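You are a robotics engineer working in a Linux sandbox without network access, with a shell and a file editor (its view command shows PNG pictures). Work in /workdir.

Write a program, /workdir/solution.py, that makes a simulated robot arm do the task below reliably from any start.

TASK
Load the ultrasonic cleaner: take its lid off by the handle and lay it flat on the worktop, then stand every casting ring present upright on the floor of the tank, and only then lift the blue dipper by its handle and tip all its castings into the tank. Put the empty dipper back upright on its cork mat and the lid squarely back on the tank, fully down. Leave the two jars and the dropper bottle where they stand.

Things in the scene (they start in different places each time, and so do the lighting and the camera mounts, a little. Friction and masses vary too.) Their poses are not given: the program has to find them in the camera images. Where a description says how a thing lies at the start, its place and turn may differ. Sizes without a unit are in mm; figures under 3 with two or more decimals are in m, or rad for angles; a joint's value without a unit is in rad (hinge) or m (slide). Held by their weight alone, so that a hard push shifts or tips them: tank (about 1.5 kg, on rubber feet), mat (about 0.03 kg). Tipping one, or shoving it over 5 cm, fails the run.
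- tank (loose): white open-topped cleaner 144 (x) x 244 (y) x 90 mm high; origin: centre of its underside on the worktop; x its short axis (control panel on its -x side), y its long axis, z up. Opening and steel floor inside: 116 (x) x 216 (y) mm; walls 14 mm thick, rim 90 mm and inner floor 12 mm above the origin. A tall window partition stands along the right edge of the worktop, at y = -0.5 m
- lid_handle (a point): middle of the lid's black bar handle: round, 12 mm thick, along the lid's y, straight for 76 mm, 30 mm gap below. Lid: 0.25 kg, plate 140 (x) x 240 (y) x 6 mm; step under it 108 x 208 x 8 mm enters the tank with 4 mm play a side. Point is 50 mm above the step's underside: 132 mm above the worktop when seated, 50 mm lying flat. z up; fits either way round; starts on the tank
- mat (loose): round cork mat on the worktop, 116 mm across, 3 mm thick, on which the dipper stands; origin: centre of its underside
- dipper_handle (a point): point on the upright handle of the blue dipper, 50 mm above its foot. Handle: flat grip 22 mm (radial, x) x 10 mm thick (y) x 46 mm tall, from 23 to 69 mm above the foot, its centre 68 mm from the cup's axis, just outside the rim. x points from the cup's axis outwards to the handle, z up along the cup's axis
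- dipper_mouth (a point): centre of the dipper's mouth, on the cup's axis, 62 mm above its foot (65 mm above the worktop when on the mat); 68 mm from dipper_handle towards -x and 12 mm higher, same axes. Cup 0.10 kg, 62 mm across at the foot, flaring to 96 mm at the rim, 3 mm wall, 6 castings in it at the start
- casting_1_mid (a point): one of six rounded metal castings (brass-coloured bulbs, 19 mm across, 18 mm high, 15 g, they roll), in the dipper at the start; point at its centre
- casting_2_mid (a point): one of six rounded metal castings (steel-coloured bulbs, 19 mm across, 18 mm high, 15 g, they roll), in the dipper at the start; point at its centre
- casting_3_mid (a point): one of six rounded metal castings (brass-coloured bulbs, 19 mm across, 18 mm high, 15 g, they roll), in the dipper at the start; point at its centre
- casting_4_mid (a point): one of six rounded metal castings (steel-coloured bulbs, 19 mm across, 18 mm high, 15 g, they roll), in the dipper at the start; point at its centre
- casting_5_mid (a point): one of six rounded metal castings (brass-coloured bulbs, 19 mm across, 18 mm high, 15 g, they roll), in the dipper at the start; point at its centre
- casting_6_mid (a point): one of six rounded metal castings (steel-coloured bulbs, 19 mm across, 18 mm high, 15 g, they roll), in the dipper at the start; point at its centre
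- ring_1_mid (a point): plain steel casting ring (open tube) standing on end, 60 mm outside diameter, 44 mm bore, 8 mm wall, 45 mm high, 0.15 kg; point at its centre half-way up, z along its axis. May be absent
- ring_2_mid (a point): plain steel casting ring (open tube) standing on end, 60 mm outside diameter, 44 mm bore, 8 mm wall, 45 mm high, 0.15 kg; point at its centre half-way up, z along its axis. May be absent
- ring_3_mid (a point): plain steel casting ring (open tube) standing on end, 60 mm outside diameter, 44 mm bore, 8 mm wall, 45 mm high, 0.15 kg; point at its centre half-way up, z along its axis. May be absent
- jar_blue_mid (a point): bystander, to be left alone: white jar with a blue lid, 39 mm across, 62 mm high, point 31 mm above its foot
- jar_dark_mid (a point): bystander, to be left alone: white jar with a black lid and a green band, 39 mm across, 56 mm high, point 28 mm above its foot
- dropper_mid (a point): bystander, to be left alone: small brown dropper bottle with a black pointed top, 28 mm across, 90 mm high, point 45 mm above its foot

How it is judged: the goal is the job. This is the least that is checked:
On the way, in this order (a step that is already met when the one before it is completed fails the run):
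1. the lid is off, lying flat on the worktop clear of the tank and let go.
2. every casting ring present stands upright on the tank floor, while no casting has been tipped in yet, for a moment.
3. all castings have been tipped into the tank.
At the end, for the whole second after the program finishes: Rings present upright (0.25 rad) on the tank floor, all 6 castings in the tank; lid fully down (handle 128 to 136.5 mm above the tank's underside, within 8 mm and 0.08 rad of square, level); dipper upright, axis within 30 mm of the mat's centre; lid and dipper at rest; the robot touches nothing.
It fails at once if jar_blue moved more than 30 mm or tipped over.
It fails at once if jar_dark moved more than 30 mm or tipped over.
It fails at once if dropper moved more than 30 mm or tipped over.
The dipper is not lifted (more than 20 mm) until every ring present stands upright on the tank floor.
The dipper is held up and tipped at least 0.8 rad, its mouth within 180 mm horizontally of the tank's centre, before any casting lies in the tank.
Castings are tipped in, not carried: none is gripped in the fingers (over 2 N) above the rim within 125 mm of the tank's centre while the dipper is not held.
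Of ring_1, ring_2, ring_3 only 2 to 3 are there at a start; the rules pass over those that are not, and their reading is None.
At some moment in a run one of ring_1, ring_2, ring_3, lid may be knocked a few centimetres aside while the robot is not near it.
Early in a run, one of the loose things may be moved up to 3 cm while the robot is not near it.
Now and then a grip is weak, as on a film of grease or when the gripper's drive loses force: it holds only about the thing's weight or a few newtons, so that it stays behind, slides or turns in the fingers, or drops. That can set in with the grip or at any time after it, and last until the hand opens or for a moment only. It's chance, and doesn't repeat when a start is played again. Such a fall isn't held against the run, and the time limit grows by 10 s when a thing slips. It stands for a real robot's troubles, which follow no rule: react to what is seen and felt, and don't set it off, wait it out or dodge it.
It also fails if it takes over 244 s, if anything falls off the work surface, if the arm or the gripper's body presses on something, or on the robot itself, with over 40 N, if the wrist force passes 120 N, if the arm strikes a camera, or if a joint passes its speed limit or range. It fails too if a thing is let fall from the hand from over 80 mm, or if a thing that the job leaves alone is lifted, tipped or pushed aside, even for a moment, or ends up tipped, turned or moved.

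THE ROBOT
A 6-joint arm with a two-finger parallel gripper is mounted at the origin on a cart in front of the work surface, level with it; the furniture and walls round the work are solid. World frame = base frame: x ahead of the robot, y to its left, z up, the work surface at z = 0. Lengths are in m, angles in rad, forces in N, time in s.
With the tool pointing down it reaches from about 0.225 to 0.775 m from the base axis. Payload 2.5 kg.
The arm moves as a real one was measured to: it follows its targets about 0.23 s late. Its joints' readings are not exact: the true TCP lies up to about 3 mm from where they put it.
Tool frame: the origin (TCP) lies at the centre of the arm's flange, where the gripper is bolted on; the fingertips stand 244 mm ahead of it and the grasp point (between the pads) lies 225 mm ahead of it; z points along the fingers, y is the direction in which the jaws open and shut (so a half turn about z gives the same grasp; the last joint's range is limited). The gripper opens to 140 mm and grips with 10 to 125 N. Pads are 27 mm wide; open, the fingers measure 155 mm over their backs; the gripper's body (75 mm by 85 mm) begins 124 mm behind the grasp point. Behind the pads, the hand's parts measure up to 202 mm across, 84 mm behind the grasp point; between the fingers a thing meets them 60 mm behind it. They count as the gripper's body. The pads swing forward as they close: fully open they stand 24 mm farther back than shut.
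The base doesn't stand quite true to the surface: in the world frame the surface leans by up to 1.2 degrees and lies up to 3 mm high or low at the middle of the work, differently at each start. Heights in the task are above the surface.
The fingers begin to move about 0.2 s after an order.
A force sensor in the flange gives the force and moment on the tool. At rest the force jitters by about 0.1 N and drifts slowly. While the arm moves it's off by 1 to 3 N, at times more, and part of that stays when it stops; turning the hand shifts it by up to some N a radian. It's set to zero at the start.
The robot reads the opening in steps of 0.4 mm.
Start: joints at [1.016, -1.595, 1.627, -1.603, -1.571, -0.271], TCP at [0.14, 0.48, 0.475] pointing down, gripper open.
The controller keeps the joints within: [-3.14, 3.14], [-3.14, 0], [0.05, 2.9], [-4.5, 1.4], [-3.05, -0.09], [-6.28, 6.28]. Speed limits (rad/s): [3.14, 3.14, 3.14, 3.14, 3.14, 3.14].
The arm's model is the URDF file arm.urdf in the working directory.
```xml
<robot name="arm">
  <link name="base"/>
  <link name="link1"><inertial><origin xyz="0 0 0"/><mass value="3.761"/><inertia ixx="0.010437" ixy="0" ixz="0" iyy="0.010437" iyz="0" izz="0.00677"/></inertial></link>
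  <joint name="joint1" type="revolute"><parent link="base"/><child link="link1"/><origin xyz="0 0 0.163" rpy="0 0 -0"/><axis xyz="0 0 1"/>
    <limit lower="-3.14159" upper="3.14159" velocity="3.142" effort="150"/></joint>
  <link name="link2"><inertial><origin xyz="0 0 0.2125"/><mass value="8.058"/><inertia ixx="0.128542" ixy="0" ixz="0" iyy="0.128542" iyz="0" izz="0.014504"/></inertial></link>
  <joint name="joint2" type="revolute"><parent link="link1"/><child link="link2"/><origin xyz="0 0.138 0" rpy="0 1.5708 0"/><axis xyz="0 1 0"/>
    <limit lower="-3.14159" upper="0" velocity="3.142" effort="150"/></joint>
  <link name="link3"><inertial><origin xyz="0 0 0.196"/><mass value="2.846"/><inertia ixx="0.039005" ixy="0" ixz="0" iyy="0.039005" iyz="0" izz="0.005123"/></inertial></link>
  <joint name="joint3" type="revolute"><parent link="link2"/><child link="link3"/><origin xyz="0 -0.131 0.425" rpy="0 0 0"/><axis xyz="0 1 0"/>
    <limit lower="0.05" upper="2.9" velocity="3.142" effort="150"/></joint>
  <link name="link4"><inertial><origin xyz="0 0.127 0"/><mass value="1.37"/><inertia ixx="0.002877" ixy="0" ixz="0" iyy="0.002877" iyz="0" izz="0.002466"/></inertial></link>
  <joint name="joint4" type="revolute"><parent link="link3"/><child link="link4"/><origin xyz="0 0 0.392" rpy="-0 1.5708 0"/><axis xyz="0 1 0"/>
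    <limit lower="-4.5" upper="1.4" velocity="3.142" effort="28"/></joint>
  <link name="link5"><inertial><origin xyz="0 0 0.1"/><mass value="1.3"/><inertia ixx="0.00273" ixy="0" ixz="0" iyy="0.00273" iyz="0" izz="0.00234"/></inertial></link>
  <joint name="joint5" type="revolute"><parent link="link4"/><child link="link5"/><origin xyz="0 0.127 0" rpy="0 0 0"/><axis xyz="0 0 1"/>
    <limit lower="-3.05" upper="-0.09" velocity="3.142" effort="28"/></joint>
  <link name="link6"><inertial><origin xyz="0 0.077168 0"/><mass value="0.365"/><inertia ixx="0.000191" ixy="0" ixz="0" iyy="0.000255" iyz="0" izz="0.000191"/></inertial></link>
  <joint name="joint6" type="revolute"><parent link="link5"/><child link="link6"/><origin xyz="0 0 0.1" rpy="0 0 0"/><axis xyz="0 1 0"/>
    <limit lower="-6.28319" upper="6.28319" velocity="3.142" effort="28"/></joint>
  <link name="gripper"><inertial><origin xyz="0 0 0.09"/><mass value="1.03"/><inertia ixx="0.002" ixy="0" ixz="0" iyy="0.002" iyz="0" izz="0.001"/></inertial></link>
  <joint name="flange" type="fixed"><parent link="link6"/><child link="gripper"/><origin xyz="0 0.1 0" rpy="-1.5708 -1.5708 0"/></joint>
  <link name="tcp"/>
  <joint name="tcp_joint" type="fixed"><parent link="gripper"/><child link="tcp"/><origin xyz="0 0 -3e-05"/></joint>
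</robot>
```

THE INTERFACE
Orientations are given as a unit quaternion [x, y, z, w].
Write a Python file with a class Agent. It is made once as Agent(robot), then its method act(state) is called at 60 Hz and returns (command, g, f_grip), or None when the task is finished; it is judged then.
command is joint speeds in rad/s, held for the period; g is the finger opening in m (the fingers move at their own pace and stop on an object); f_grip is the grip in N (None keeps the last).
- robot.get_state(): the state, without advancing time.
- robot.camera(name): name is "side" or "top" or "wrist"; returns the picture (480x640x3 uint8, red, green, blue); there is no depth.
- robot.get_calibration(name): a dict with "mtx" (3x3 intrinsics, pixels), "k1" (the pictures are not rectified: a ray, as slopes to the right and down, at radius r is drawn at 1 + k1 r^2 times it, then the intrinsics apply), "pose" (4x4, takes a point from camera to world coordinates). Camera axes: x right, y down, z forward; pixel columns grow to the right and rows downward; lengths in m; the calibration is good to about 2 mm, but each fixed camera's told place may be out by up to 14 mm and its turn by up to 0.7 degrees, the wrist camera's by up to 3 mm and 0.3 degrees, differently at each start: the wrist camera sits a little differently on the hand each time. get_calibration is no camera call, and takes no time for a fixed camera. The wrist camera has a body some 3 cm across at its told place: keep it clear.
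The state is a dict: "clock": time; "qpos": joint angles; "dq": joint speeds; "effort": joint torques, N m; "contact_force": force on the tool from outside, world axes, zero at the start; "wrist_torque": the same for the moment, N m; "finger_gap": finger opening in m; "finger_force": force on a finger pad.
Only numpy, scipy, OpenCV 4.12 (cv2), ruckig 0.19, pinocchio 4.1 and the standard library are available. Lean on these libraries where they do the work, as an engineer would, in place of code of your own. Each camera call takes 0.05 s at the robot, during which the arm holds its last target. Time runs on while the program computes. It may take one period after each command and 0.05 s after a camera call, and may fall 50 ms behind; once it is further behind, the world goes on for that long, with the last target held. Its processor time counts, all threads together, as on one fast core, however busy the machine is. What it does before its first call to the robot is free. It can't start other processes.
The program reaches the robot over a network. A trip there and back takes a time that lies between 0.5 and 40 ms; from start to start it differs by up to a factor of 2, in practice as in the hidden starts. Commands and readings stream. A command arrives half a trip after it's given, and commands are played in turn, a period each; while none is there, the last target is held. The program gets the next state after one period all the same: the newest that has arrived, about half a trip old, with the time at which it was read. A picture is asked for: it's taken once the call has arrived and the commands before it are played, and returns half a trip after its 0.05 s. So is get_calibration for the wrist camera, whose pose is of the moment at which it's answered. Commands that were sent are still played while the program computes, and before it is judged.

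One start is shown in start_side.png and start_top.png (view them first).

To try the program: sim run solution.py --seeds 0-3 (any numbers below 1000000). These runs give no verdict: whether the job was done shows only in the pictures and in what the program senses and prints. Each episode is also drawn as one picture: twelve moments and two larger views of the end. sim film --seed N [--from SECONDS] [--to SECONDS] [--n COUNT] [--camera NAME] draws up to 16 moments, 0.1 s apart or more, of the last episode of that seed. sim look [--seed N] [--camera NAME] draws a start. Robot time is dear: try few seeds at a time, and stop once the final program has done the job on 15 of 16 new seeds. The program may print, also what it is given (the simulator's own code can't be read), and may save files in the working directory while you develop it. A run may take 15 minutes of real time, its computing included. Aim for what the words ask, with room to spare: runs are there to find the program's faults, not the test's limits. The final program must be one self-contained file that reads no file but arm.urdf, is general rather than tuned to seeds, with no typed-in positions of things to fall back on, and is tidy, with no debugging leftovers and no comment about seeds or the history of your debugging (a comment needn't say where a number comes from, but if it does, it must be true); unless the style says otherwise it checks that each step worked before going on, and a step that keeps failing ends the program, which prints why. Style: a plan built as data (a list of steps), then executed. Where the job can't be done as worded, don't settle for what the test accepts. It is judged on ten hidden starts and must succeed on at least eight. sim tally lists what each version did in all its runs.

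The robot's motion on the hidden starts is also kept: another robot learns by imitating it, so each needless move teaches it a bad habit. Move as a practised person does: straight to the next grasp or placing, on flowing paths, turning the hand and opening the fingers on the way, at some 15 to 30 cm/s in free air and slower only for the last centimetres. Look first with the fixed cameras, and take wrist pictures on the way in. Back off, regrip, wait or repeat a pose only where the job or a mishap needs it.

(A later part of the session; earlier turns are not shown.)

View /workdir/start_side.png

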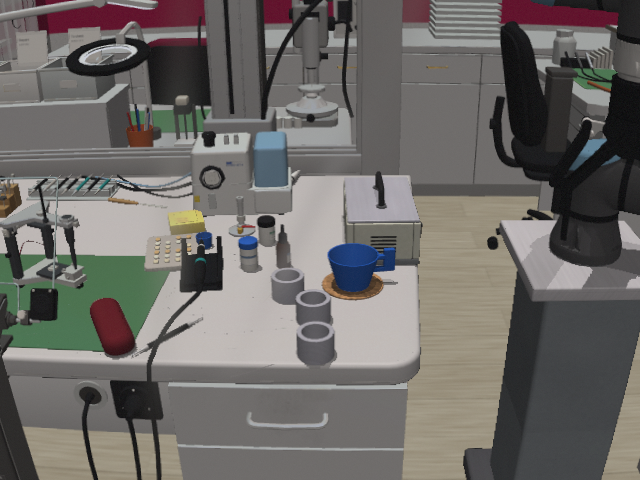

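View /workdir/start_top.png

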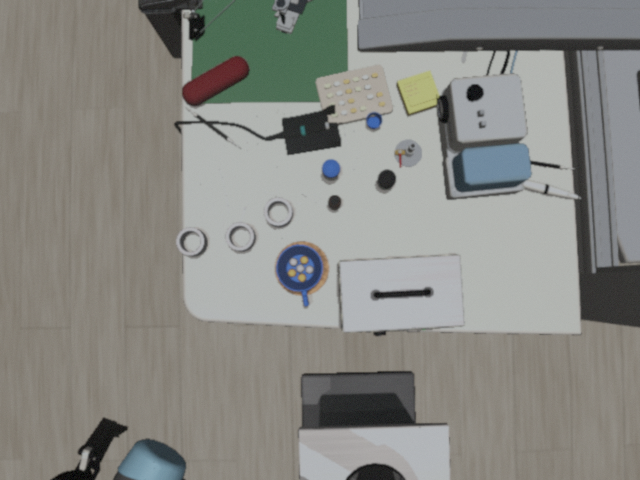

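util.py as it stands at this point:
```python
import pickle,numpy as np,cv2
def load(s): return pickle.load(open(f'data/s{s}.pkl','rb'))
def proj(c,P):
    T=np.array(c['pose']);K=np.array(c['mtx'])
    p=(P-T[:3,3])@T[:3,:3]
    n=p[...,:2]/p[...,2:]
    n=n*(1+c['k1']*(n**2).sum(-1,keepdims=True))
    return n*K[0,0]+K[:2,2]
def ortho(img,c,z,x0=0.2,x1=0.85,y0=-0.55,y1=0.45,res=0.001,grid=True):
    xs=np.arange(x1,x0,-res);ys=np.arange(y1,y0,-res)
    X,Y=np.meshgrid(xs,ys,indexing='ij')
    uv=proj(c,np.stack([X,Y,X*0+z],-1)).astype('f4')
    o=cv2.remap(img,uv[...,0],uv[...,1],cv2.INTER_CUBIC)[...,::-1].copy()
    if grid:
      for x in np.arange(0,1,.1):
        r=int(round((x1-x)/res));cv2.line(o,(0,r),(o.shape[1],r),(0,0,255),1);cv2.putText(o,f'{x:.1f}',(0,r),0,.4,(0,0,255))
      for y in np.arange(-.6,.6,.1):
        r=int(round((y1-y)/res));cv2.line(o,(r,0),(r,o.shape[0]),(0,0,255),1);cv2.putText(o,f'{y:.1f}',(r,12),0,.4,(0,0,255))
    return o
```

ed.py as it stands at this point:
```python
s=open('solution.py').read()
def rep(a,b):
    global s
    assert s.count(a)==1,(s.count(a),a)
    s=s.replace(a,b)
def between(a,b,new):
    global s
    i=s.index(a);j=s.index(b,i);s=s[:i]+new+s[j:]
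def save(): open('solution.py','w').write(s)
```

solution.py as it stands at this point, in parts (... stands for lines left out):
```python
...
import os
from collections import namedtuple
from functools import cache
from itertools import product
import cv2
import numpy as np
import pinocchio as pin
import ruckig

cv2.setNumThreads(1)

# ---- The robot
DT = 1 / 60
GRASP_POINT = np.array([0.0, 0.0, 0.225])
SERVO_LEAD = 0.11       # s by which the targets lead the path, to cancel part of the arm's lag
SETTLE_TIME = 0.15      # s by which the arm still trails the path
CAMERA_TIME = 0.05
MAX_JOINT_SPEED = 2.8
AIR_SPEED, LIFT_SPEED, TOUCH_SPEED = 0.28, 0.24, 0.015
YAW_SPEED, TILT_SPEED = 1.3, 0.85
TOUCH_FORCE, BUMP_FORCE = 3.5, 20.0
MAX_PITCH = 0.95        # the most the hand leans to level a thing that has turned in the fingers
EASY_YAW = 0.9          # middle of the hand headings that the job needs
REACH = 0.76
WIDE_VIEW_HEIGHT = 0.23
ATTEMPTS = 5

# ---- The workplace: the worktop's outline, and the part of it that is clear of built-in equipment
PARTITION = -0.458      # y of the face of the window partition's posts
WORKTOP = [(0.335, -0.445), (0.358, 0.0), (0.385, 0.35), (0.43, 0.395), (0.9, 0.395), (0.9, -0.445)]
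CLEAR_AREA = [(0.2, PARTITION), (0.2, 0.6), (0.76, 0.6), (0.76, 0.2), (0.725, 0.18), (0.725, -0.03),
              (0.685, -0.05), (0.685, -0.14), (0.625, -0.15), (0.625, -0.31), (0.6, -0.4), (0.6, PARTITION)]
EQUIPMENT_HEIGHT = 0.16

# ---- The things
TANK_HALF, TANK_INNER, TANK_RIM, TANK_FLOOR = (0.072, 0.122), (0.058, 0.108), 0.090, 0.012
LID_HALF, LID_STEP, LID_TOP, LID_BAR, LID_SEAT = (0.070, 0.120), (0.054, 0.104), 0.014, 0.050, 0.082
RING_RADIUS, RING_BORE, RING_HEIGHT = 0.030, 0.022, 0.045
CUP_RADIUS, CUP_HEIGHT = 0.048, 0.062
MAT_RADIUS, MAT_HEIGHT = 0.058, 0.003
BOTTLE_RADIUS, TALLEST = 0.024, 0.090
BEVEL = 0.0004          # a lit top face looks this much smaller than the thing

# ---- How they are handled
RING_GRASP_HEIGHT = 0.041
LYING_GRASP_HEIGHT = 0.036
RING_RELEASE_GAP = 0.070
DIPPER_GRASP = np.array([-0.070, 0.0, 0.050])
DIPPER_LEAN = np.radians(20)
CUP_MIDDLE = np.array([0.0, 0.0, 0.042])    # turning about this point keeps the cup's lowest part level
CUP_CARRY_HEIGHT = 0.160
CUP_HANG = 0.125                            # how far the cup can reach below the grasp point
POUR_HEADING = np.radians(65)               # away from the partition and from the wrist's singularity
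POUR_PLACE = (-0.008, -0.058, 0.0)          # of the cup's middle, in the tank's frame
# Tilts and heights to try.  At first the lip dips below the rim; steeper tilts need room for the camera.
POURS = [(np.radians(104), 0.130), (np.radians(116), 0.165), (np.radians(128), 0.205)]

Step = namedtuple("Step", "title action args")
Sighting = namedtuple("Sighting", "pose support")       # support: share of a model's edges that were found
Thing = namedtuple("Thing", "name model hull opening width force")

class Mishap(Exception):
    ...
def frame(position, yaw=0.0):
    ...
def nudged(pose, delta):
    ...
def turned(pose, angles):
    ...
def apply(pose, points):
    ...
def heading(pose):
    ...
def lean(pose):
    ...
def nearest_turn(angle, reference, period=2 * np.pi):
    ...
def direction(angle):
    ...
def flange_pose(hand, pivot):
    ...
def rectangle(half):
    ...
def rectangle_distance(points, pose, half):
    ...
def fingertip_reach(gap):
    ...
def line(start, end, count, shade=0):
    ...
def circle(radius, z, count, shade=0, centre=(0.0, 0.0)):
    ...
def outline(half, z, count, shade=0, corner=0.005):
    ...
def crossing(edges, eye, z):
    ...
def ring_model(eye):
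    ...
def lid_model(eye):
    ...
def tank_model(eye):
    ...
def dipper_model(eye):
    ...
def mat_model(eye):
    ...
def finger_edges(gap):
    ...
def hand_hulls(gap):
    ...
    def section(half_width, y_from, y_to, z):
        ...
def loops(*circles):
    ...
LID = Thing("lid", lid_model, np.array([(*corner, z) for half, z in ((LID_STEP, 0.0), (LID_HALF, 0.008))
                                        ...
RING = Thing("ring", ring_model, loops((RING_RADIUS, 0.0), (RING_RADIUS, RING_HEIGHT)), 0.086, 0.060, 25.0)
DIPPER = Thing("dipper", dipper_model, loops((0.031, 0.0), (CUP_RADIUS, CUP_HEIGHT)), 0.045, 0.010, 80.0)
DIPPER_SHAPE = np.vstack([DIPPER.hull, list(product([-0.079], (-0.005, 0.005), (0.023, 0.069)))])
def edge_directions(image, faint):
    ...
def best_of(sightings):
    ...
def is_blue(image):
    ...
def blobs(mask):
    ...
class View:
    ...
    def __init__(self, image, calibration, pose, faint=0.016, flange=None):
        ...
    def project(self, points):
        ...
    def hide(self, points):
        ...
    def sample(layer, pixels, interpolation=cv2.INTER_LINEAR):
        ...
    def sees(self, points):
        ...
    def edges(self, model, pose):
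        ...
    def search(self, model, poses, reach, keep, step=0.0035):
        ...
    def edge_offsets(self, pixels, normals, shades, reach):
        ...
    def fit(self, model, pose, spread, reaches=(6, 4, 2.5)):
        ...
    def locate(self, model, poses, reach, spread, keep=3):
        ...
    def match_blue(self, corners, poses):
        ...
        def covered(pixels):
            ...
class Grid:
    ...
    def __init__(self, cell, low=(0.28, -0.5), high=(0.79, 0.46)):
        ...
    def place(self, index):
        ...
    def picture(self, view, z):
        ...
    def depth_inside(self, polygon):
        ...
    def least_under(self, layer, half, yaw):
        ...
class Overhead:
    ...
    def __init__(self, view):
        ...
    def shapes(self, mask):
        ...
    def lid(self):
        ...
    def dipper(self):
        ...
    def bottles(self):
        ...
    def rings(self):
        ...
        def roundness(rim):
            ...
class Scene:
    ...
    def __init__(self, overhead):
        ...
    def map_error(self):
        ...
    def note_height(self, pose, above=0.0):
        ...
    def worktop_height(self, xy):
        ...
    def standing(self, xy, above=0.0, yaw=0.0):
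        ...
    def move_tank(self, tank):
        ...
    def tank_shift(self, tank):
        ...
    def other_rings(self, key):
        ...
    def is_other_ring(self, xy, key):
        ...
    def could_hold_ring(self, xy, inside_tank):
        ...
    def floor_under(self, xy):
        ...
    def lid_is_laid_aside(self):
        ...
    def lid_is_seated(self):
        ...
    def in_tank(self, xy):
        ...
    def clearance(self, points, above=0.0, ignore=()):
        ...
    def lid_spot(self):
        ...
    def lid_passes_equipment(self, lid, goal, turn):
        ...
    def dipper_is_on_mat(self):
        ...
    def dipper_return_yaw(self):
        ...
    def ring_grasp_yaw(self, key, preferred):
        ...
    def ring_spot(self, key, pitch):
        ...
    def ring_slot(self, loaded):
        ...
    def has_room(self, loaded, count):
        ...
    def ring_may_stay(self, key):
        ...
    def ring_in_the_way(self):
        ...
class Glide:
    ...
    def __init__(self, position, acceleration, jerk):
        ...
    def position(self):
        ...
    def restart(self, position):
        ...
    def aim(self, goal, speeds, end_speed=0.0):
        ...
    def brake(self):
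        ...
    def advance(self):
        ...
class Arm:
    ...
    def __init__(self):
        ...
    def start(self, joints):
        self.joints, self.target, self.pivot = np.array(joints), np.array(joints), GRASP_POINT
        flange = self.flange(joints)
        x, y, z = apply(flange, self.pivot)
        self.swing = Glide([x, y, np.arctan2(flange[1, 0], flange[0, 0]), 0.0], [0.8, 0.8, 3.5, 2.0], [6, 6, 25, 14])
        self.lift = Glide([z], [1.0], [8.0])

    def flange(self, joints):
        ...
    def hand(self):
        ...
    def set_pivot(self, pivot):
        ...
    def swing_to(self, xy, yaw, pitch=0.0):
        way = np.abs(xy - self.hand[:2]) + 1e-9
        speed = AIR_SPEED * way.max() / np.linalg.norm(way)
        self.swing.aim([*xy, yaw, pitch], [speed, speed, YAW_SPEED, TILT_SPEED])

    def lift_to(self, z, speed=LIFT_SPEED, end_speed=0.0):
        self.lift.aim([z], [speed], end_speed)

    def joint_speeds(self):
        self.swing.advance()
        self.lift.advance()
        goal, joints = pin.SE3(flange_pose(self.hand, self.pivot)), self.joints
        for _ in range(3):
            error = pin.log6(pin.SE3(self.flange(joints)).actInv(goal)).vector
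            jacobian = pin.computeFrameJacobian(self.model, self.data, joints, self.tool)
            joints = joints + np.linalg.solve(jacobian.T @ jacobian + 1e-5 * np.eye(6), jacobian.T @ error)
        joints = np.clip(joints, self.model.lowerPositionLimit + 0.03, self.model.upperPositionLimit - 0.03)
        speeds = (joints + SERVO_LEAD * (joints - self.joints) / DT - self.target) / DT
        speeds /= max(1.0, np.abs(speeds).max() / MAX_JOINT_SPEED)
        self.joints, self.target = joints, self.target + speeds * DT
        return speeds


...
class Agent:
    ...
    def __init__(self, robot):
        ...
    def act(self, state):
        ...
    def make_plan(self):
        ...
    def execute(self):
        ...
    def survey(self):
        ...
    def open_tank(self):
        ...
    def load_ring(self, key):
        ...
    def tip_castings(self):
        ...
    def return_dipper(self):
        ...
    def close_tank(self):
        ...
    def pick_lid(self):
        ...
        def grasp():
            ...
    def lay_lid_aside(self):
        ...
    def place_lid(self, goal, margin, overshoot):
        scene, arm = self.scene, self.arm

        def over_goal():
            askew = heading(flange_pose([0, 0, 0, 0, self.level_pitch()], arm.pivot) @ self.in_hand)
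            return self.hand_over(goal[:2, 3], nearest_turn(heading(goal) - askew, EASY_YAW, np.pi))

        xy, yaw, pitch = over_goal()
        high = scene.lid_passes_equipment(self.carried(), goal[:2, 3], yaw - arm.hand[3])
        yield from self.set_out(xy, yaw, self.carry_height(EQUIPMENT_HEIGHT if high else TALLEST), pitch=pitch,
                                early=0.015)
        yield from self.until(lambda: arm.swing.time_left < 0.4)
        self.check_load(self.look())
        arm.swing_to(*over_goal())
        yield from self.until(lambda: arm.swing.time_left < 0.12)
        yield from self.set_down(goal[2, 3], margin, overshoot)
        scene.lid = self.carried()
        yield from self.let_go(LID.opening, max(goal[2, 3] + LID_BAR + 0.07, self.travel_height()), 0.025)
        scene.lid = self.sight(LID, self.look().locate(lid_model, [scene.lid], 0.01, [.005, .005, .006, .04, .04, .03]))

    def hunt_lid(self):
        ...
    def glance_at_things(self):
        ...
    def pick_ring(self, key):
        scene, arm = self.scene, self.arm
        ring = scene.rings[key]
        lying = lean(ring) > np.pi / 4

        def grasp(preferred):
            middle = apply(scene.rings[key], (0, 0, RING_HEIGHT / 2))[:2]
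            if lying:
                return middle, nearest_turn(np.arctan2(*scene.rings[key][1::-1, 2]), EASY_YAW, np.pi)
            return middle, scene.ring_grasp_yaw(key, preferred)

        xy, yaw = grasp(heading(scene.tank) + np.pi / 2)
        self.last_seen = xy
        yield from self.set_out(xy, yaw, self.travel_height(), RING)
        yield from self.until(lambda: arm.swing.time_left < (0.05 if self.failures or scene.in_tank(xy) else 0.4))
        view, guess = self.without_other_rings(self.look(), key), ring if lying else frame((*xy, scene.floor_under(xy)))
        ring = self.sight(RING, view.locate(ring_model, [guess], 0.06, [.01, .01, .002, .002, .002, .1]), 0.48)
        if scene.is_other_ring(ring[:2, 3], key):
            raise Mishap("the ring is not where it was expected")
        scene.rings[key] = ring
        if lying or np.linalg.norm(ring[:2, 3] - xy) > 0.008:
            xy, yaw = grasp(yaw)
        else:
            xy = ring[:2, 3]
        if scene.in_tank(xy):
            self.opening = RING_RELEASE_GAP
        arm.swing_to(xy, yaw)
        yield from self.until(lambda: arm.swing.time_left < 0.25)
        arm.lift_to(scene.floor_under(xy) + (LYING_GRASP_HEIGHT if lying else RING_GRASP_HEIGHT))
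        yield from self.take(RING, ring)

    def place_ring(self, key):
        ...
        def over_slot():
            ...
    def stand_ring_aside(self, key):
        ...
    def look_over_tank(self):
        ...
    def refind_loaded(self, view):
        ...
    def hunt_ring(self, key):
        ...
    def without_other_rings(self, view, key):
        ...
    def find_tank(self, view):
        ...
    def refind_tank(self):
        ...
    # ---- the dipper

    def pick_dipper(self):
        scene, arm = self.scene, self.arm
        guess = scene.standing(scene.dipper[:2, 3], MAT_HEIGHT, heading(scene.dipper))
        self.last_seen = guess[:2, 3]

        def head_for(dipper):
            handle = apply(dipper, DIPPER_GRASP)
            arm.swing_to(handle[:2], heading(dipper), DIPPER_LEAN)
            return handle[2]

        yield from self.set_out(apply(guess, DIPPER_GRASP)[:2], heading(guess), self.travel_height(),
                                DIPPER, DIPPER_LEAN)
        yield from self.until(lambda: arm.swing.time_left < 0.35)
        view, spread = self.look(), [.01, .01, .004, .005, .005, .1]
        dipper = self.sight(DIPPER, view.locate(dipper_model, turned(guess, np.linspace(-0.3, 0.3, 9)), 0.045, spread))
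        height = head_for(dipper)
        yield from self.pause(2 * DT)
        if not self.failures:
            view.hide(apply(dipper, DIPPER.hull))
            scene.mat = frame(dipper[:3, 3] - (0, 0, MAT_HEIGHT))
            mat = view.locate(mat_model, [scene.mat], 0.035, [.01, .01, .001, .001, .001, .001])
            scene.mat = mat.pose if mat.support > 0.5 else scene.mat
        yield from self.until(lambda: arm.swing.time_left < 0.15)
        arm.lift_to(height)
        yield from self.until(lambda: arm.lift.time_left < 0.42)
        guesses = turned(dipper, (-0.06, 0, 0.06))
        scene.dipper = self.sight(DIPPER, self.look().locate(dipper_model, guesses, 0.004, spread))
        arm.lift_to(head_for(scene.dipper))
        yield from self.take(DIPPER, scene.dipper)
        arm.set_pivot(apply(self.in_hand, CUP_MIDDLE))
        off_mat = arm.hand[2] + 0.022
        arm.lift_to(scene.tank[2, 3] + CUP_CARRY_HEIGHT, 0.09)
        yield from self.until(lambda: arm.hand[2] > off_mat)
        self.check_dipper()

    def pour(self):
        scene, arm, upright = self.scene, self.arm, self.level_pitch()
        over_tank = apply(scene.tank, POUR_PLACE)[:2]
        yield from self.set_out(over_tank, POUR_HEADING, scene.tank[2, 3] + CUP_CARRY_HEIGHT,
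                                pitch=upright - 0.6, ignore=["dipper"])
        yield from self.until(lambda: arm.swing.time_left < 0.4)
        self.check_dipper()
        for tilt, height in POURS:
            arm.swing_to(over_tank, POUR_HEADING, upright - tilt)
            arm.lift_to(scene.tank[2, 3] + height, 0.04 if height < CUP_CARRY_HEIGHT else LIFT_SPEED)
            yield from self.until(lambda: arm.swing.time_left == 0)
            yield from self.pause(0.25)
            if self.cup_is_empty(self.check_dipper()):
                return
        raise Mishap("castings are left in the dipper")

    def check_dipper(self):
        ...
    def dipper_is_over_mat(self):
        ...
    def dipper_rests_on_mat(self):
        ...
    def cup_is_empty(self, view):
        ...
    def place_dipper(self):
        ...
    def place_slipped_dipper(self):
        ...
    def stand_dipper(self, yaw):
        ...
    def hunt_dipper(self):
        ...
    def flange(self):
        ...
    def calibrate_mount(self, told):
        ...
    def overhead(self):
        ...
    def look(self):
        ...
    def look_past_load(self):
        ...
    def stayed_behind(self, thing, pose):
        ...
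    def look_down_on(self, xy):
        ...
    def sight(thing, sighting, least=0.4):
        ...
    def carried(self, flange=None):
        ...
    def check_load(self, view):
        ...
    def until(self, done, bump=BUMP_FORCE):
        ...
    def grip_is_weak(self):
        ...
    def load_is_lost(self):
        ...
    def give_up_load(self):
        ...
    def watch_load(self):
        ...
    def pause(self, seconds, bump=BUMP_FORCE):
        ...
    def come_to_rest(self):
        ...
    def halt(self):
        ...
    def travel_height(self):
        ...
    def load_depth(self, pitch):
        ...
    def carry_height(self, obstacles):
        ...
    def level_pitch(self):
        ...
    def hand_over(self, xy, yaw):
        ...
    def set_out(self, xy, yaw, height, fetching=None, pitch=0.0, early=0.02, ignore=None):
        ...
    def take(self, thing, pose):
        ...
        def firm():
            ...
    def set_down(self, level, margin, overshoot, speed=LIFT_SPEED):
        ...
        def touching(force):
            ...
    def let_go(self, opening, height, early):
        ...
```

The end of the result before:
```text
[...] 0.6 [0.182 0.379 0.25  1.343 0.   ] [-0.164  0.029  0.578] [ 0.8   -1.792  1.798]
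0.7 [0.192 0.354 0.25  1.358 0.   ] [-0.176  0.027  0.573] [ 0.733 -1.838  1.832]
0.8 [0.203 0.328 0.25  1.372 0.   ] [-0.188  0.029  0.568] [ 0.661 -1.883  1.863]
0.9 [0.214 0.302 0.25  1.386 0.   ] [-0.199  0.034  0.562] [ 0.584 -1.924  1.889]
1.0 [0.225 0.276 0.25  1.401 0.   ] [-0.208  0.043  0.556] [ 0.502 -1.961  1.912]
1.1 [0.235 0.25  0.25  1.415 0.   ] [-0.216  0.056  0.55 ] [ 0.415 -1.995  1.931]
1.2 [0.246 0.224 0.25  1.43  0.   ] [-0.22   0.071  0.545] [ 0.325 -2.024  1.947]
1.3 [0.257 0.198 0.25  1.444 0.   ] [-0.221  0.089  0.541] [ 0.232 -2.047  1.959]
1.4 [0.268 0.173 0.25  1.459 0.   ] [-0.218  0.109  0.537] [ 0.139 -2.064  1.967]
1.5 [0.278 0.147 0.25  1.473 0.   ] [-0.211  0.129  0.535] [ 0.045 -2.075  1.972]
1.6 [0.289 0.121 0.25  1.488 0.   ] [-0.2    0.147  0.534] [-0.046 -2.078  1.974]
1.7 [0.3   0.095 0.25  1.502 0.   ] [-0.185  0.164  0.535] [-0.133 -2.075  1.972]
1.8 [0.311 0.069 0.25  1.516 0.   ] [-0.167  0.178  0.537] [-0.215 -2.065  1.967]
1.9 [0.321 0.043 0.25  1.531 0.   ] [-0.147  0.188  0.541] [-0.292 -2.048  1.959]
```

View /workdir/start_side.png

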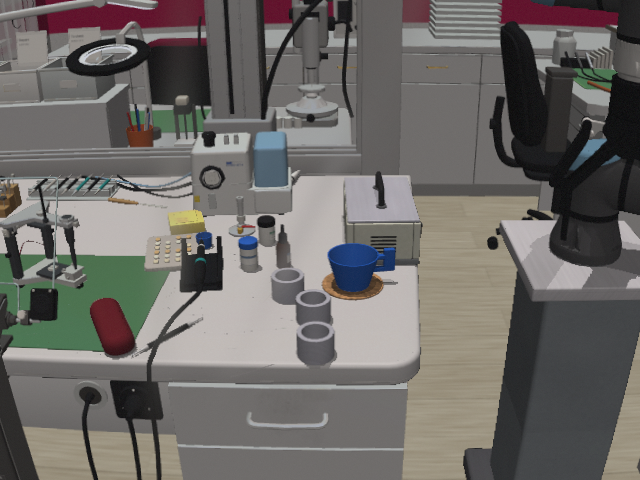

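```bash
cd /workdir; cat t6.py | head -30; cat > t16.py <<'E'
import pickle,numpy as np
from solution import *
out=[]
for s in range(48):
    d=pickle.load(open(f'data/s{s}.pkl','rb'))
    if s==0:print(d.keys())
    break
E
python t16.py
```

```text
from util import *
import solution as S,time,sys
np.set_printoptions(precision=3,suppress=True,linewidth=200)
arm=S.Arm();out=[]
class R:
    def __init__(s,d):s.d=d
    def camera(s,n):return s.d[n][0]
    def get_calibration(s,n):return s.d[n][1]
    def get_state(s):return s.d['state']
for s in map(int,sys.argv[1:]):
    d=load(s);A=S.Agent(R(d));t=time.process_time();next(A.survey());t=time.process_time()-t;sc=A.scene
    told=np.linalg.inv(A.flange())@A.lens['pose']
    g=sc.lid_spot();t1=time.process_time()
    try:
        while 1: next(g)
    except StopIteration as e: spot=e.value
    t1=time.process_time()-t1
    pts=S.apply(spot,S.outline(S.LID_HALF,0,40,0,0)[:,:3])[:,:2];F=lambda A,p:min(cv2.pointPolygonTest(np.float32(A),tuple(q),True) for q in p)
    print(s,len(sc.rings),len(sc.bottles),sc.lid[:2,3],spot[:2,3],round(S.heading(spot),2),'room %.0f eq %.0f step %.0f'%(1e3*sc.clearance(pts,ignore=['lid']).min(),1e3*F(S.CLEAR_AREA,pts),1e3*F(S.WORKTOP,S.apply(spot,S.outline(S.LID_STEP,0,9,0,0)[:,:3])[:,:2])),round(t1,2))
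    im=d['top'][0][...,::-1].copy();c=d['top'][1]
    def dr(P,col):
        for u in proj(c,P): cv2.circle(im,(int(round(u[0])),int(round(u[1]))),0,col,-1)
    e=np.array([0,0,1.])
    dr(S.apply(sc.lid,S.lid_model(e)[:,:3]),(0,0,255));dr(S.apply(spot,S.lid_model(e)[:,:3]),(255,0,255));dr(S.apply(sc.dipper,S.dipper_model(e)[:,:3]),(0,255,255))
    for r in sc.rings.values():dr(S.apply(r,S.ring_model(e)[:,:3]),(0,0,255))
    for b in sc.bottles:dr(S.circle(.02,.055,30,0,tuple(b))[:,:3],(0,255,0))
    out.append(im[120:370,160:610])
cv2.imwrite('m.png',np.vstack([np.hstack(out[i:i+4]) for i in range(0,len(out)-3,4)]))
dict_keys(['top', 'side', 'wrist', 'state'])
```

```bash
cd /workdir; cat > t16.py <<'E'
from util import *
import solution as S,pickle
class R:
    def __init__(s,d):s.d=d
    def camera(s,n):return s.d[n][0]
    def get_calibration(s,n):return s.d[n][1]
    def get_state(s):return s.d['state']
o=[]
for s in range(48):
    A=S.Agent(R(load(s)));next(A.survey());sc=A.scene
    g=sc.lid_spot()
    try:
        while 1: next(g)
    except StopIteration as e: spot=e.value
    o.append(dict(tank=sc.tank,dipper=sc.dipper,rings=list(sc.rings.values()),spot=spot,ryaw=sc.dipper_return_yaw()))
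pickle.dump(o,open('data/scenes.pkl','wb'))
E
python t16.py; cat > t17.py <<'E'
import pickle,numpy as np
from solution import *
np.set_printoptions(precision=3,suppress=True,linewidth=200)
A=Arm();q0=[1.016,-1.595,1.627,-1.603,-1.571,-0.271]
def elbow(q):
    pin.forwardKinematics(A.model,A.data,np.asarray(q));return apply(A.data.oMi[2].homogeneous,(0,0,.425))
def go(xy=None,yaw=0,pitch=0,z=None):
    if xy is not None:A.swing_to(np.array(xy),yaw,pitch)
    if z is not None:A.lift_to(z)
    m=9
    while A.swing.time_left>0 or A.lift.time_left>0:A.joint_speeds();m=min(m,elbow(A.joints)[0])
    return min(m,elbow(A.joints)[0])
rows=[]
for i,s in enumerate(pickle.load(open('data/scenes.pkl','rb'))):
    A.start(q0);t=s['tank'];ty=heading(t)+np.pi/2;d=s['dipper'];r=[]
    r.append(go(t[:2,3],ty));go(z=.15)
    r.append(min(min(go(g[:2,3],ty),go(apply(t,(0,.07,0))[:2],ty)) for g in s['rings']))
    r.append(go(apply(d,DIPPER_GRASP)[:2],heading(d),DIPPER_LEAN,.138));r.append(go(z=.053))
    A.set_pivot(apply(np.linalg.inv(flange_pose(A.hand,A.pivot))@d,CUP_MIDDLE));r.append(go(z=.16))
    p=apply(t,POUR_PLACE)[:2];r.append(go(p,POUR_HEADING,DIPPER_LEAN-.6));r.append(go(p,POUR_HEADING,DIPPER_LEAN-1.8,.13))
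    r.append(go(d[:2,3],s['ryaw'],DIPPER_LEAN,.16));go(z=.045);A.set_pivot(GRASP_POINT);r.append(go(z=.138))
    r.append(go(s['spot'][:2,3],nearest_turn(heading(s['spot'])+np.pi/2,EASY_YAW,np.pi)))
    rows.append(r);print(i,d[:2,3],round(heading(d),2),round(s['ryaw'],2),t[:2,3],np.array(r))
print('first rings approach grasp lift carry pour return rise tolid');print(np.min(rows,0))
E
python t17.py
```

```text
0 [0.542 0.223] -0.59 1.05 [ 0.514 -0.09 ] [-0.174  0.062 -0.037 -0.025 -0.035 -0.075  0.084 -0.013 -0.001 -0.006]
1 [0.476 0.296] 0.23 0.7 [0.539 0.085] [-0.137  0.054 -0.121 -0.121 -0.134 -0.134  0.068 -0.125 -0.112 -0.112]
2 [0.538 0.309] 0.23 0.7 [ 0.52  -0.179] [-0.187  0.027 -0.058 -0.058 -0.071 -0.078  0.127 -0.057 -0.044 -0.055]
3 [0.455 0.199] 0.08 1.05 [ 0.459 -0.092] [-0.191  0.014 -0.176 -0.176 -0.188 -0.188  0.049 -0.097 -0.086 -0.086]
4 [0.468 0.277] -0.11 0.87 [ 0.445 -0.05 ] [-0.187 -0.007 -0.124 -0.114 -0.127 -0.154  0.014 -0.119 -0.106 -0.107]
5 [0.479 0.282] 0.66 1.05 [ 0.437 -0.062] [-0.193 -0.014 -0.114 -0.114 -0.127 -0.127  0.016 -0.082 -0.069 -0.073]
6 [0.527 0.289] 0.79 0.52 [ 0.427 -0.095] [-0.203 -0.016 -0.051 -0.05  -0.063 -0.065  0.027 -0.087 -0.07  -0.078]
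7 [0.518 0.225] 0.25 0.35 [0.424 0.001] [-0.184 -0.043 -0.102 -0.101 -0.115 -0.116 -0.024 -0.113 -0.099 -0.099]
8 [0.442 0.297] 0.01 1.05 [ 0.461 -0.116] [-0.194 -0.003 -0.139 -0.136 -0.148 -0.172  0.066 -0.121 -0.109 -0.111]
9 [0.435 0.276] 0.75 1.05 [0.548 0.004] [-0.149  0.065 -0.158 -0.158 -0.169 -0.169  0.09  -0.13  -0.118 -0.118]
10 [0.458 0.22 ] 0.84 1.05 [ 0.524 -0.08 ] [-0.169  0.074 -0.121 -0.121 -0.132 -0.132  0.09  -0.099 -0.088 -0.088]
11 [0.428 0.309] 0.86 1.05 [ 0.41  -0.103] [-0.211 -0.026 -0.147 -0.147 -0.159 -0.16   0.013 -0.136 -0.124 -0.126]
12 [0.421 0.313] 0.59 1.05 [0.499 0.045] [-0.152  0.018 -0.17  -0.17  -0.182 -0.182  0.037 -0.142 -0.13  -0.13 ]
13 [0.544 0.296] -0.07 1.05 [ 0.494 -0.054] [-0.173  0.037 -0.048 -0.046 -0.058 -0.078  0.057 -0.014 -0.002 -0.017]
14 [0.41  0.257] 0.04 1.05 [ 0.506 -0.159] [-0.188  0.039 -0.189 -0.189 -0.2   -0.211  0.117 -0.157 -0.147 -0.147]
15 [0.447 0.32 ] 0.95 1.05 [ 0.439 -0.093] [-0.198 -0.001 -0.113 -0.113 -0.126 -0.126  0.032 -0.113 -0.1   -0.107]
16 [0.425 0.263] 1.06 1.05 [ 0.483 -0.122] [-0.188  0.029 -0.129 -0.129 -0.14  -0.14   0.079 -0.141 -0.131 -0.131]
17 [0.421 0.116] -1.07 1.05 [ 0.503 -0.186] [-0.193  0.053 -0.12  -0.1   -0.11  -0.162  0.122 -0.085 -0.078 -0.095]
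18 [0.449 0.266] -0.61 1.05 [ 0.465 -0.147] [-0.199 -0.008 -0.114 -0.079 -0.089 -0.159  0.077 -0.115 -0.104 -0.104]
19 [0.442 0.311] 0.31 1.05 [ 0.443 -0.046] [-0.187 -0.01  -0.147 -0.147 -0.16  -0.17   0.011 -0.119 -0.107 -0.111]
20 [0.462 0.266] 0.74 1.05 [ 0.464 -0.068] [-0.185  0.008 -0.129 -0.129 -0.141 -0.141  0.042 -0.1   -0.088 -0.089]
21 [0.444 0.341] 0.6 1.05 [0.483 0.038] [-0.157  0.016 -0.133 -0.133 -0.146 -0.147  0.013 -0.112 -0.099 -0.099]
22 [0.397 0.302] 0.72 1.05 [ 0.562 -0.002] [-0.147  0.065 -0.196 -0.196 -0.207 -0.207  0.103 -0.171 -0.16  -0.16 ]
23 [0.543 0.235] -0.15 1.05 [ 0.514 -0.17 ] [-0.187  0.011 -0.06  -0.06  -0.073 -0.085  0.119 -0.013 -0.001 -0.003]
24 [0.471 0.212] 0.02 0.52 [0.532 0.007] [-0.151  0.042 -0.15  -0.15  -0.163 -0.163  0.072 -0.156 -0.144 -0.144]
25 [0.438 0.208] 0.26 1.05 [ 0.477 -0.209] [-0.205  0.051 -0.196 -0.196 -0.208 -0.208  0.116 -0.117 -0.107 -0.107]
26 [0.432 0.283] -0.08 0.17 [0.404 0.073] [-0.175 -0.075 -0.149 -0.143 -0.154 -0.183 -0.065 -0.177 -0.165 -0.179]
27 [0.525 0.312] -0.13 1.05 [ 0.522 -0.03 ] [-0.161  0.057 -0.056 -0.052 -0.063 -0.082  0.072 -0.032 -0.019 -0.033]
28 [0.48  0.279] -0.12 0.87 [0.533 0.042] [-0.145  0.065 -0.102 -0.102 -0.114 -0.118  0.058 -0.105 -0.092 -0.092]
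29 [0.402 0.304] -0.41 1.05 [0.528 0.049] [-0.145  0.03  -0.119 -0.115 -0.124 -0.155  0.055 -0.165 -0.154 -0.154]
30 [0.386 0.298] 0.7 1.05 [ 0.457 -0.05 ] [-0.183 -0.005 -0.211 -0.211 -0.221 -0.221  0.03  -0.183 -0.173 -0.173]
31 [0.476 0.174] -0.83 0.17 [ 0.464 -0.028] [-0.177 -0.001 -0.093 -0.067 -0.077 -0.134  0.024 -0.172 -0.159 -0.159]
32 [0.478 0.259] -0.44 1.05 [ 0.5   -0.151] [-0.188  0.04  -0.092 -0.08  -0.091 -0.134  0.101 -0.083 -0.071 -0.071]
33 [0.396 0.306] 0.73 1.05 [ 0.421 -0.074] [-0.201 -0.025 -0.194 -0.194 -0.205 -0.205  0.011 -0.171 -0.16  -0.161]
34 [0.4   0.314] 1.16 1.05 [ 0.452 -0.169] [-0.206  0.003 -0.138 -0.138 -0.15  -0.15   0.084 -0.166 -0.155 -0.156]
35 [0.418 0.322] -0.77 1.05 [ 0.447 -0.129] [-0.202  0.009 -0.131 -0.056 -0.063 -0.17   0.065 -0.144 -0.132 -0.132]
36 [0.4   0.225] -0.3 1.05 [0.526 0.017] [-0.151  0.035 -0.178 -0.177 -0.187 -0.203  0.062 -0.161 -0.153 -0.153]
37 [0.537 0.284] -0.37 0.7 [0.469 0.028] [-0.163 -0.009 -0.052 -0.032 -0.043 -0.083  0.011 -0.063 -0.049 -0.049]
38 [0.546 0.19 ] -0.08 0.87 [ 0.469 -0.073] [-0.184 -0.003 -0.073 -0.073 -0.086 -0.091  0.05  -0.03  -0.017 -0.018]
39 [0.465 0.151] -0.12 0.52 [ 0.495 -0.066] [-0.175  0.024 -0.168 -0.168 -0.18  -0.18   0.063 -0.154 -0.144 -0.144]
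40 [0.393 0.266] -0.24 1.05 [ 0.519 -0.027] [-0.161  0.036 -0.171 -0.164 -0.174 -0.202  0.065 -0.177 -0.168 -0.168]
41 [0.391 0.331] 1.08 1.05 [0.51  0.014] [-0.155  0.032 -0.155 -0.155 -0.166 -0.166  0.054 -0.171 -0.16  -0.16 ]
42 [0.416 0.309] -0.19 1.05 [ 0.425 -0.07 ] [-0.198 -0.032 -0.156 -0.128 -0.139 -0.192  0.017 -0.148 -0.137 -0.139]
43 [0.468 0.32 ] -0.78 1.05 [ 0.484 -0.085] [-0.181  0.018 -0.08  -0.025 -0.033 -0.12   0.069 -0.09  -0.078 -0.086]
44 [0.47  0.331] -0.6 1.05 [ 0.441 -0.172] [-0.211  0.02  -0.106 -0.04  -0.048 -0.139  0.081 -0.086 -0.073 -0.073]
45 [0.425 0.232] 0.01 1.05 [ 0.524 -0.13 ] [-0.178  0.055 -0.187 -0.187 -0.199 -0.203  0.118 -0.137 -0.128 -0.128]
46 [0.437 0.309] 0.8 1.05 [ 0.502 -0.048] [-0.169  0.031 -0.142 -0.142 -0.155 -0.155  0.065 -0.125 -0.113 -0.117]
47 [0.519 0.151] -0.21 1.05 [ 0.505 -0.132] [-0.183  0.026 -0.102 -0.102 -0.116 -0.118  0.097 -0.019 -0.008 -0.008]
first rings approach grasp lift carry pour return rise tolid
[-0.211 -0.075 -0.211 -0.211 -0.221 -0.221 -0.065 -0.183 -0.173 -0.179]
```

```bash
cd /workdir; cp solution.py v4.py; cat > e10.py <<'E'
from ed import *
rep('''EQUIPMENT_HEIGHT = 0.16
''','''EQUIPMENT_HEIGHT = 0.16
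ELBOW_LIMIT = -0.185    # x behind which the elbow nears the trunking at the robot's back
ELBOW_GIVE = 0.015      # how much further it may go, so that paths bend smoothly
''')
rep('''GRASP_POINT = np.array([0.0, 0.0, 0.225])
''','''GRASP_POINT = np.array([0.0, 0.0, 0.225])
ELBOW = np.array([0.0, 0.06, 0.425])    # its outer end, in the upper arm's frame
''')
rep('''DIPPER_LEAN = np.radians(20)
''','''DIPPER_LEANS = np.radians(np.arange(20, 7, -2))     # of the hand on the handle, the best for pouring first
''')
between('''# Tilts and heights to try.''','''
Step =''','''# Pitches of the hand, and heights, to try.  At first the lip dips below the rim; then the camera needs room.
POURS = [(np.radians(-84), 0.130), (np.radians(-96), 0.165), (np.radians(-108), 0.205)]
''')
rep('''        for tilt, height in POURS:
            arm.swing_to(over_tank, POUR_HEADING, upright - tilt)
''','''        for pitch, height in POURS:
            arm.swing_to(over_tank, POUR_HEADING, pitch)
''')
rep('''        scene, arm, upright = self.scene, self.arm, self.level_pitch()
''','''        scene, arm = self.scene, self.arm
''')
rep("pitch=upright - 0.6, ignore","pitch=self.level_pitch() - 0.6, ignore")
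rep('''        self.lift = Glide([z], [1.0], [8.0])
''','''        self.lift = Glide([z], [1.0], [8.0])
        self.bow = 0.0      # how far the hand is led ahead of its path, to keep the elbow forward
''')
between('''    def joint_speeds(self):''','''        speeds = (joints + SERVO_LEAD''','''    def solve(self, hand, steps):
        """The joint angles for a hand pose."""
        goal, joints = pin.SE3(flange_pose(hand, self.pivot)), self.joints
        for _ in range(steps):
            error = pin.log6(pin.SE3(self.flange(joints)).actInv(goal)).vector
            jacobian = pin.computeFrameJacobian(self.model, self.data, joints, self.tool)
            change = np.linalg.solve(jacobian.T @ jacobian + 1e-5 * np.eye(6), jacobian.T @ error)
            joints = joints + change / max(1.0, np.abs(change).max() / 0.4)
        return np.clip(joints, self.model.lowerPositionLimit + 0.03, self.model.upperPositionLimit - 0.03)

    def elbow_room(self, joints):
        pin.forwardKinematics(self.model, self.data, joints)
        return self.data.oMi[2].act(ELBOW)[0] - ELBOW_LIMIT

    def joint_speeds(self):
        self.swing.advance()
        self.lift.advance()
        joints = self.solve(self.hand + (self.bow, 0, 0, 0, 0), 3)
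        lack = max(self.bow - self.elbow_room(joints), 0.0)
        self.bow = lack ** 2 / (4 * ELBOW_GIVE) if lack < 2 * ELBOW_GIVE else lack - ELBOW_GIVE
''')
between('''        def head_for(dipper):''','''        yield from self.until(lambda: arm.swing.time_left < 0.35)''','''        def head_for(dipper, pitch):
            handle = apply(dipper, DIPPER_GRASP)
            arm.swing_to(handle[:2], heading(dipper), pitch)
            return handle[2]

        yield from self.set_out(apply(guess, DIPPER_GRASP)[:2], heading(guess), self.travel_height(),
                                DIPPER, self.dipper_lean(guess))
''')
rep('''        height = head_for(dipper)
''','''        pitch = self.dipper_lean(dipper)
        height = head_for(dipper, pitch)
''')
rep("arm.lift_to(head_for(scene.dipper))","arm.lift_to(head_for(scene.dipper, pitch))")
rep('''    def pour(self):''','''    def dipper_lean(self, dipper):
        """The pitch at which to take the handle; near the base a leaning hand pushes the elbow back."""
        grasp = [*apply(dipper, DIPPER_GRASP), heading(dipper)]
        return next((pitch for pitch in DIPPER_LEANS if self.arm.elbow_room(self.arm.solve([*grasp, pitch], 14)) > 0),
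                    DIPPER_LEANS[-1])

    def pour(self):''')
save()
E
python e10.py; awk 'length>120' solution.py; grep -n "DIPPER_LEAN\b" solution.py; cat > t17.py <<'E'
import pickle,numpy as np,time
from solution import *
np.set_printoptions(precision=3,suppress=True,linewidth=200)
A=Arm();q0=[1.016,-1.595,1.627,-1.603,-1.571,-0.271];G=Agent.__new__(Agent);G.arm=A;mx=[0,0]
def go(xy=None,yaw=0,pitch=0,z=None):
    if xy is not None:A.swing_to(np.array(xy),yaw,pitch)
    if z is not None:A.lift_to(z)
    m=9;B=[A.bow]*2
    while A.swing.time_left>0 or A.lift.time_left>0:
        v=A.joint_speeds();m=min(m,A.elbow_room(A.joints));B.append(A.bow);mx[0]=max(mx[0],np.abs(v).max())
    mx[1]=max(mx[1],np.abs(np.diff(B,2)).max()*3600)
    return m+ELBOW_LIMIT
rows=[]
for i,s in enumerate(pickle.load(open('data/scenes.pkl','rb'))):
    A.start(q0);t=s['tank'];ty=heading(t)+np.pi/2;d=s['dipper'];r=[];mx=[0,0]
    r.append(go(t[:2,3],ty));go(z=.15);go(apply(t,(0,-.07,0))[:2],ty)
    t0=time.process_time();L=G.dipper_lean(d);t0=time.process_time()-t0
    r.append(go(apply(d,DIPPER_GRASP)[:2],heading(d),L,.138));r.append(go(z=.053));b1=A.bow;L2=G.dipper_lean(d)
    A.set_pivot(apply(np.linalg.inv(flange_pose(A.hand,A.pivot))@d,CUP_MIDDLE));r.append(go(z=.16))
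    p=apply(t,POUR_PLACE)[:2];r.append(go(p,POUR_HEADING,L-.6));r.append(go(p,POUR_HEADING,POURS[0][0],.13))
    r.append(go(d[:2,3],s['ryaw'],L,.16));go(z=.045);b2=A.bow;A.set_pivot(GRASP_POINT);r.append(go(z=.138));b3=A.bow
    r.append(go(s['spot'][:2,3],nearest_turn(heading(s['spot'])+np.pi/2,EASY_YAW,np.pi)))
    rows.append(r);print(i,d[:2,3],round(np.degrees(L)),round(np.degrees(L2)),np.array(r),'bow',1e3*np.array([b1,b2,b3]),np.array(mx),round(t0,3))
print('first approach grasp lift carry pour return rise tolid');print(np.min(rows,0))
E
python t17.py
```

```text
0 [0.542 0.223] 20 20 [-0.198 -0.055 -0.049 -0.06  -0.083  0.112 -0.004  0.008  0.007] bow [0. 0. 0.] [2.749 0.261] 0.001
1 [0.476 0.296] 20 20 [-0.178 -0.142 -0.142 -0.155 -0.155  0.077 -0.133 -0.12  -0.12 ] bow [0. 0. 0.] [2.202 0.   ] 0.001
2 [0.538 0.309] 20 20 [-0.201 -0.078 -0.078 -0.091 -0.092  0.159 -0.066 -0.052 -0.055] bow [0. 0. 0.] [1.967 0.489] 0.001
3 [0.455 0.199] 20 20 [-0.201 -0.186 -0.186 -0.195 -0.195  0.076 -0.081 -0.071 -0.071] bow [0. 0. 0.] [2.323 0.558] 0.001
4 [0.468 0.277] 20 20 [-0.201 -0.142 -0.142 -0.154 -0.167  0.04  -0.12  -0.107 -0.107] bow [0. 0. 0.] [2.348 0.484] 0.001
5 [0.479 0.282] 20 20 [-0.201 -0.12  -0.12  -0.134 -0.134  0.041 -0.08  -0.068 -0.068] bow [0. 0. 0.] [1.396 0.593] 0.001
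6 [0.527 0.289] 20 20 [-0.202 -0.054 -0.054 -0.067 -0.067  0.051 -0.094 -0.08  -0.081] bow [0. 0. 0.] [1.549 0.831] 0.001
7 [0.518 0.225] 20 20 [-0.2   -0.11  -0.109 -0.123 -0.123 -0.001 -0.118 -0.104 -0.104] bow [0. 0. 0.] [2.231 0.438] 0.001
8 [0.442 0.297] 20 20 [-0.201 -0.171 -0.164 -0.176 -0.187  0.093 -0.122 -0.11  -0.11 ] bow [0. 0. 0.] [2.029 0.637] 0.001
9 [0.435 0.276] 20 20 [-0.185 -0.161 -0.161 -0.173 -0.173  0.108 -0.127 -0.116 -0.116] bow [0. 0. 0.] [1.458 0.   ] 0.001
10 [0.458 0.22 ] 20 20 [-0.196 -0.112 -0.112 -0.123 -0.123  0.117 -0.087 -0.076 -0.076] bow [0. 0. 0.] [1.567 0.204] 0.001
11 [0.428 0.309] 20 20 [-0.202 -0.154 -0.154 -0.166 -0.166  0.037 -0.139 -0.127 -0.127] bow [0. 0. 0.] [1.596 1.013] 0.001
12 [0.421 0.313] 20 20 [-0.187 -0.185 -0.185 -0.195 -0.195  0.051 -0.146 -0.134 -0.134] bow [0. 0. 0.] [1.835 0.343] 0.001
13 [0.544 0.296] 20 20 [-0.198 -0.073 -0.07  -0.083 -0.09   0.083 -0.015 -0.003 -0.009] bow [0. 0. 0.] [1.968 0.254] 0.001
14 [0.41  0.257] 20 20 [-0.201 -0.201 -0.2   -0.202 -0.2    0.149 -0.151 -0.141 -0.141] bow [0. 0. 0.] [2.062 1.838] 0.001
15 [0.447 0.32 ] 20 20 [-0.201 -0.12  -0.12  -0.132 -0.132  0.056 -0.117 -0.105 -0.106] bow [0. 0. 0.] [1.531 0.717] 0.001
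16 [0.425 0.263] 20 20 [-0.201 -0.124 -0.124 -0.134 -0.134  0.108 -0.136 -0.126 -0.126] bow [0. 0. 0.] [1.694 0.531] 0.001
17 [0.421 0.116] 20 20 [-0.201 -0.138 -0.122 -0.132 -0.165  0.153 -0.054 -0.047 -0.083] bow [0. 0. 0.] [2.8   0.587] 0.001
18 [0.449 0.266] 20 20 [-0.202 -0.143 -0.113 -0.123 -0.169  0.103 -0.111 -0.099 -0.099] bow [0. 0. 0.] [2.532 0.725] 0.001
19 [0.442 0.311] 20 20 [-0.201 -0.171 -0.17  -0.183 -0.185  0.037 -0.123 -0.11  -0.11 ] bow [0. 0. 0.] [1.784 0.49 ] 0.001
20 [0.462 0.266] 20 20 [-0.2   -0.131 -0.131 -0.143 -0.143  0.07  -0.096 -0.084 -0.084] bow [0. 0. 0.] [1.445 0.459] 0.001
21 [0.444 0.341] 20 20 [-0.19  -0.152 -0.152 -0.165 -0.165  0.029 -0.12  -0.107 -0.107] bow [0. 0. 0.] [1.56  0.059] 0.001
22 [0.397 0.302] 20 20 [-0.183 -0.199 -0.198 -0.201 -0.2    0.121 -0.173 -0.162 -0.162] bow [0. 0. 0.] [1.474 1.277] 0.001
23 [0.543 0.235] 20 20 [-0.201 -0.079 -0.079 -0.092 -0.095  0.15  -0.005  0.007  0.007] bow [0. 0. 0.] [1.993 0.487] 0.001
24 [0.471 0.212] 20 20 [-0.186 -0.164 -0.164 -0.177 -0.177  0.09  -0.154 -0.142 -0.142] bow [0. 0. 0.] [2.592 0.01 ] 0.001
25 [0.438 0.208] 20 20 [-0.202 -0.197 -0.197 -0.2   -0.2    0.146 -0.102 -0.092 -0.092] bow [0. 0. 0.] [2.109 1.168] 0.001
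26 [0.432 0.283] 20 20 [-0.198 -0.181 -0.173 -0.184 -0.196 -0.051 -0.197 -0.188 -0.191] bow [0.    0.    0.168] [2.8   0.834] 0.001
27 [0.525 0.312] 20 20 [-0.192 -0.082 -0.08  -0.091 -0.099  0.094 -0.035 -0.022 -0.027] bow [0. 0. 0.] [2.091 0.091] 0.001
28 [0.48  0.279] 20 20 [-0.182 -0.129 -0.129 -0.141 -0.141  0.073 -0.106 -0.093 -0.093] bow [0. 0. 0.] [2.656 0.   ] 0.001
29 [0.402 0.304] 20 20 [-0.182 -0.155 -0.154 -0.163 -0.176  0.069 -0.167 -0.156 -0.156] bow [0. 0. 0.] [2.8 0. ] 0.001
30 [0.386 0.298] 20 20 [-0.2   -0.201 -0.2   -0.202 -0.2    0.057 -0.185 -0.174 -0.174] bow [0. 0. 0.] [1.642 1.433] 0.001
31 [0.476 0.174] 20 20 [-0.199 -0.106 -0.091 -0.102 -0.139  0.048 -0.173 -0.161 -0.161] bow [0. 0. 0.] [2.611 0.305] 0.001
32 [0.478 0.259] 20 20 [-0.201 -0.123 -0.11  -0.121 -0.144  0.131 -0.078 -0.066 -0.066] bow [0. 0. 0.] [2.381 0.531] 0.001
33 [0.396 0.306] 20 20 [-0.202 -0.198 -0.198 -0.201 -0.2    0.033 -0.174 -0.163 -0.163] bow [0. 0. 0.] [1.506 0.774] 0.001
34 [0.4   0.314] 20 20 [-0.202 -0.141 -0.141 -0.152 -0.152  0.111 -0.17  -0.159 -0.159] bow [0. 0. 0.] [1.915 0.875] 0.001
35 [0.418 0.322] 20 20 [-0.202 -0.146 -0.097 -0.104 -0.181  0.09  -0.149 -0.137 -0.137] bow [0. 0. 0.] [2.349 0.764] 0.001
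36 [0.4   0.225] 20 20 [-0.186 -0.199 -0.199 -0.201 -0.2    0.079 -0.148 -0.14  -0.14 ] bow [0. 0. 0.] [2.8   2.855] 0.001
37 [0.537 0.284] 20 20 [-0.193 -0.07  -0.061 -0.071 -0.094  0.028 -0.068 -0.054 -0.054] bow [0. 0. 0.] [2.665 0.124] 0.001
38 [0.546 0.19 ] 20 20 [-0.2   -0.084 -0.084 -0.098 -0.098  0.079 -0.018 -0.006 -0.006] bow [0. 0. 0.] [2.37  0.429] 0.001
39 [0.465 0.151] 20 20 [-0.198 -0.176 -0.176 -0.188 -0.188  0.09  -0.139 -0.129 -0.129] bow [0. 0. 0.] [2.8   0.287] 0.001
40 [0.393 0.266] 20 20 [-0.192 -0.195 -0.195 -0.2   -0.201  0.087 -0.172 -0.163 -0.163] bow [0. 0. 0.] [2.706 2.275] 0.001
41 [0.391 0.331] 20 20 [-0.189 -0.162 -0.162 -0.174 -0.174  0.072 -0.179 -0.168 -0.168] bow [0. 0. 0.] [1.306 0.038] 0.001
42 [0.416 0.309] 20 20 [-0.202 -0.187 -0.164 -0.174 -0.199  0.041 -0.151 -0.14  -0.14 ] bow [0. 0. 0.] [2.433 0.876] 0.001
43 [0.468 0.32 ] 20 20 [-0.2   -0.096 -0.063 -0.07  -0.132  0.098 -0.095 -0.082 -0.084] bow [0. 0. 0.] [2.443 0.409] 0.001
44 [0.47  0.331] 20 20 [-0.202 -0.118 -0.078 -0.086 -0.148  0.108 -0.092 -0.079 -0.079] bow [0. 0. 0.] [2.003 1.013] 0.001
45 [0.425 0.232] 20 20 [-0.199 -0.199 -0.199 -0.201 -0.2    0.149 -0.127 -0.117 -0.117] bow [0. 0. 0.] [2.214 1.796] 0.001
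46 [0.437 0.309] 20 20 [-0.196 -0.151 -0.151 -0.163 -0.163  0.09  -0.129 -0.117 -0.117] bow [0. 0. 0.] [1.441 0.213] 0.001
47 [0.519 0.151] 20 20 [-0.2   -0.111 -0.111 -0.125 -0.125  0.127  0.001  0.011  0.011] bow [0. 0. 0.] [2.614 0.433] 0.001
first approach grasp lift carry pour return rise tolid
[-0.202 -0.201 -0.2   -0.202 -0.201 -0.051 -0.197 -0.188 -0.191]
```

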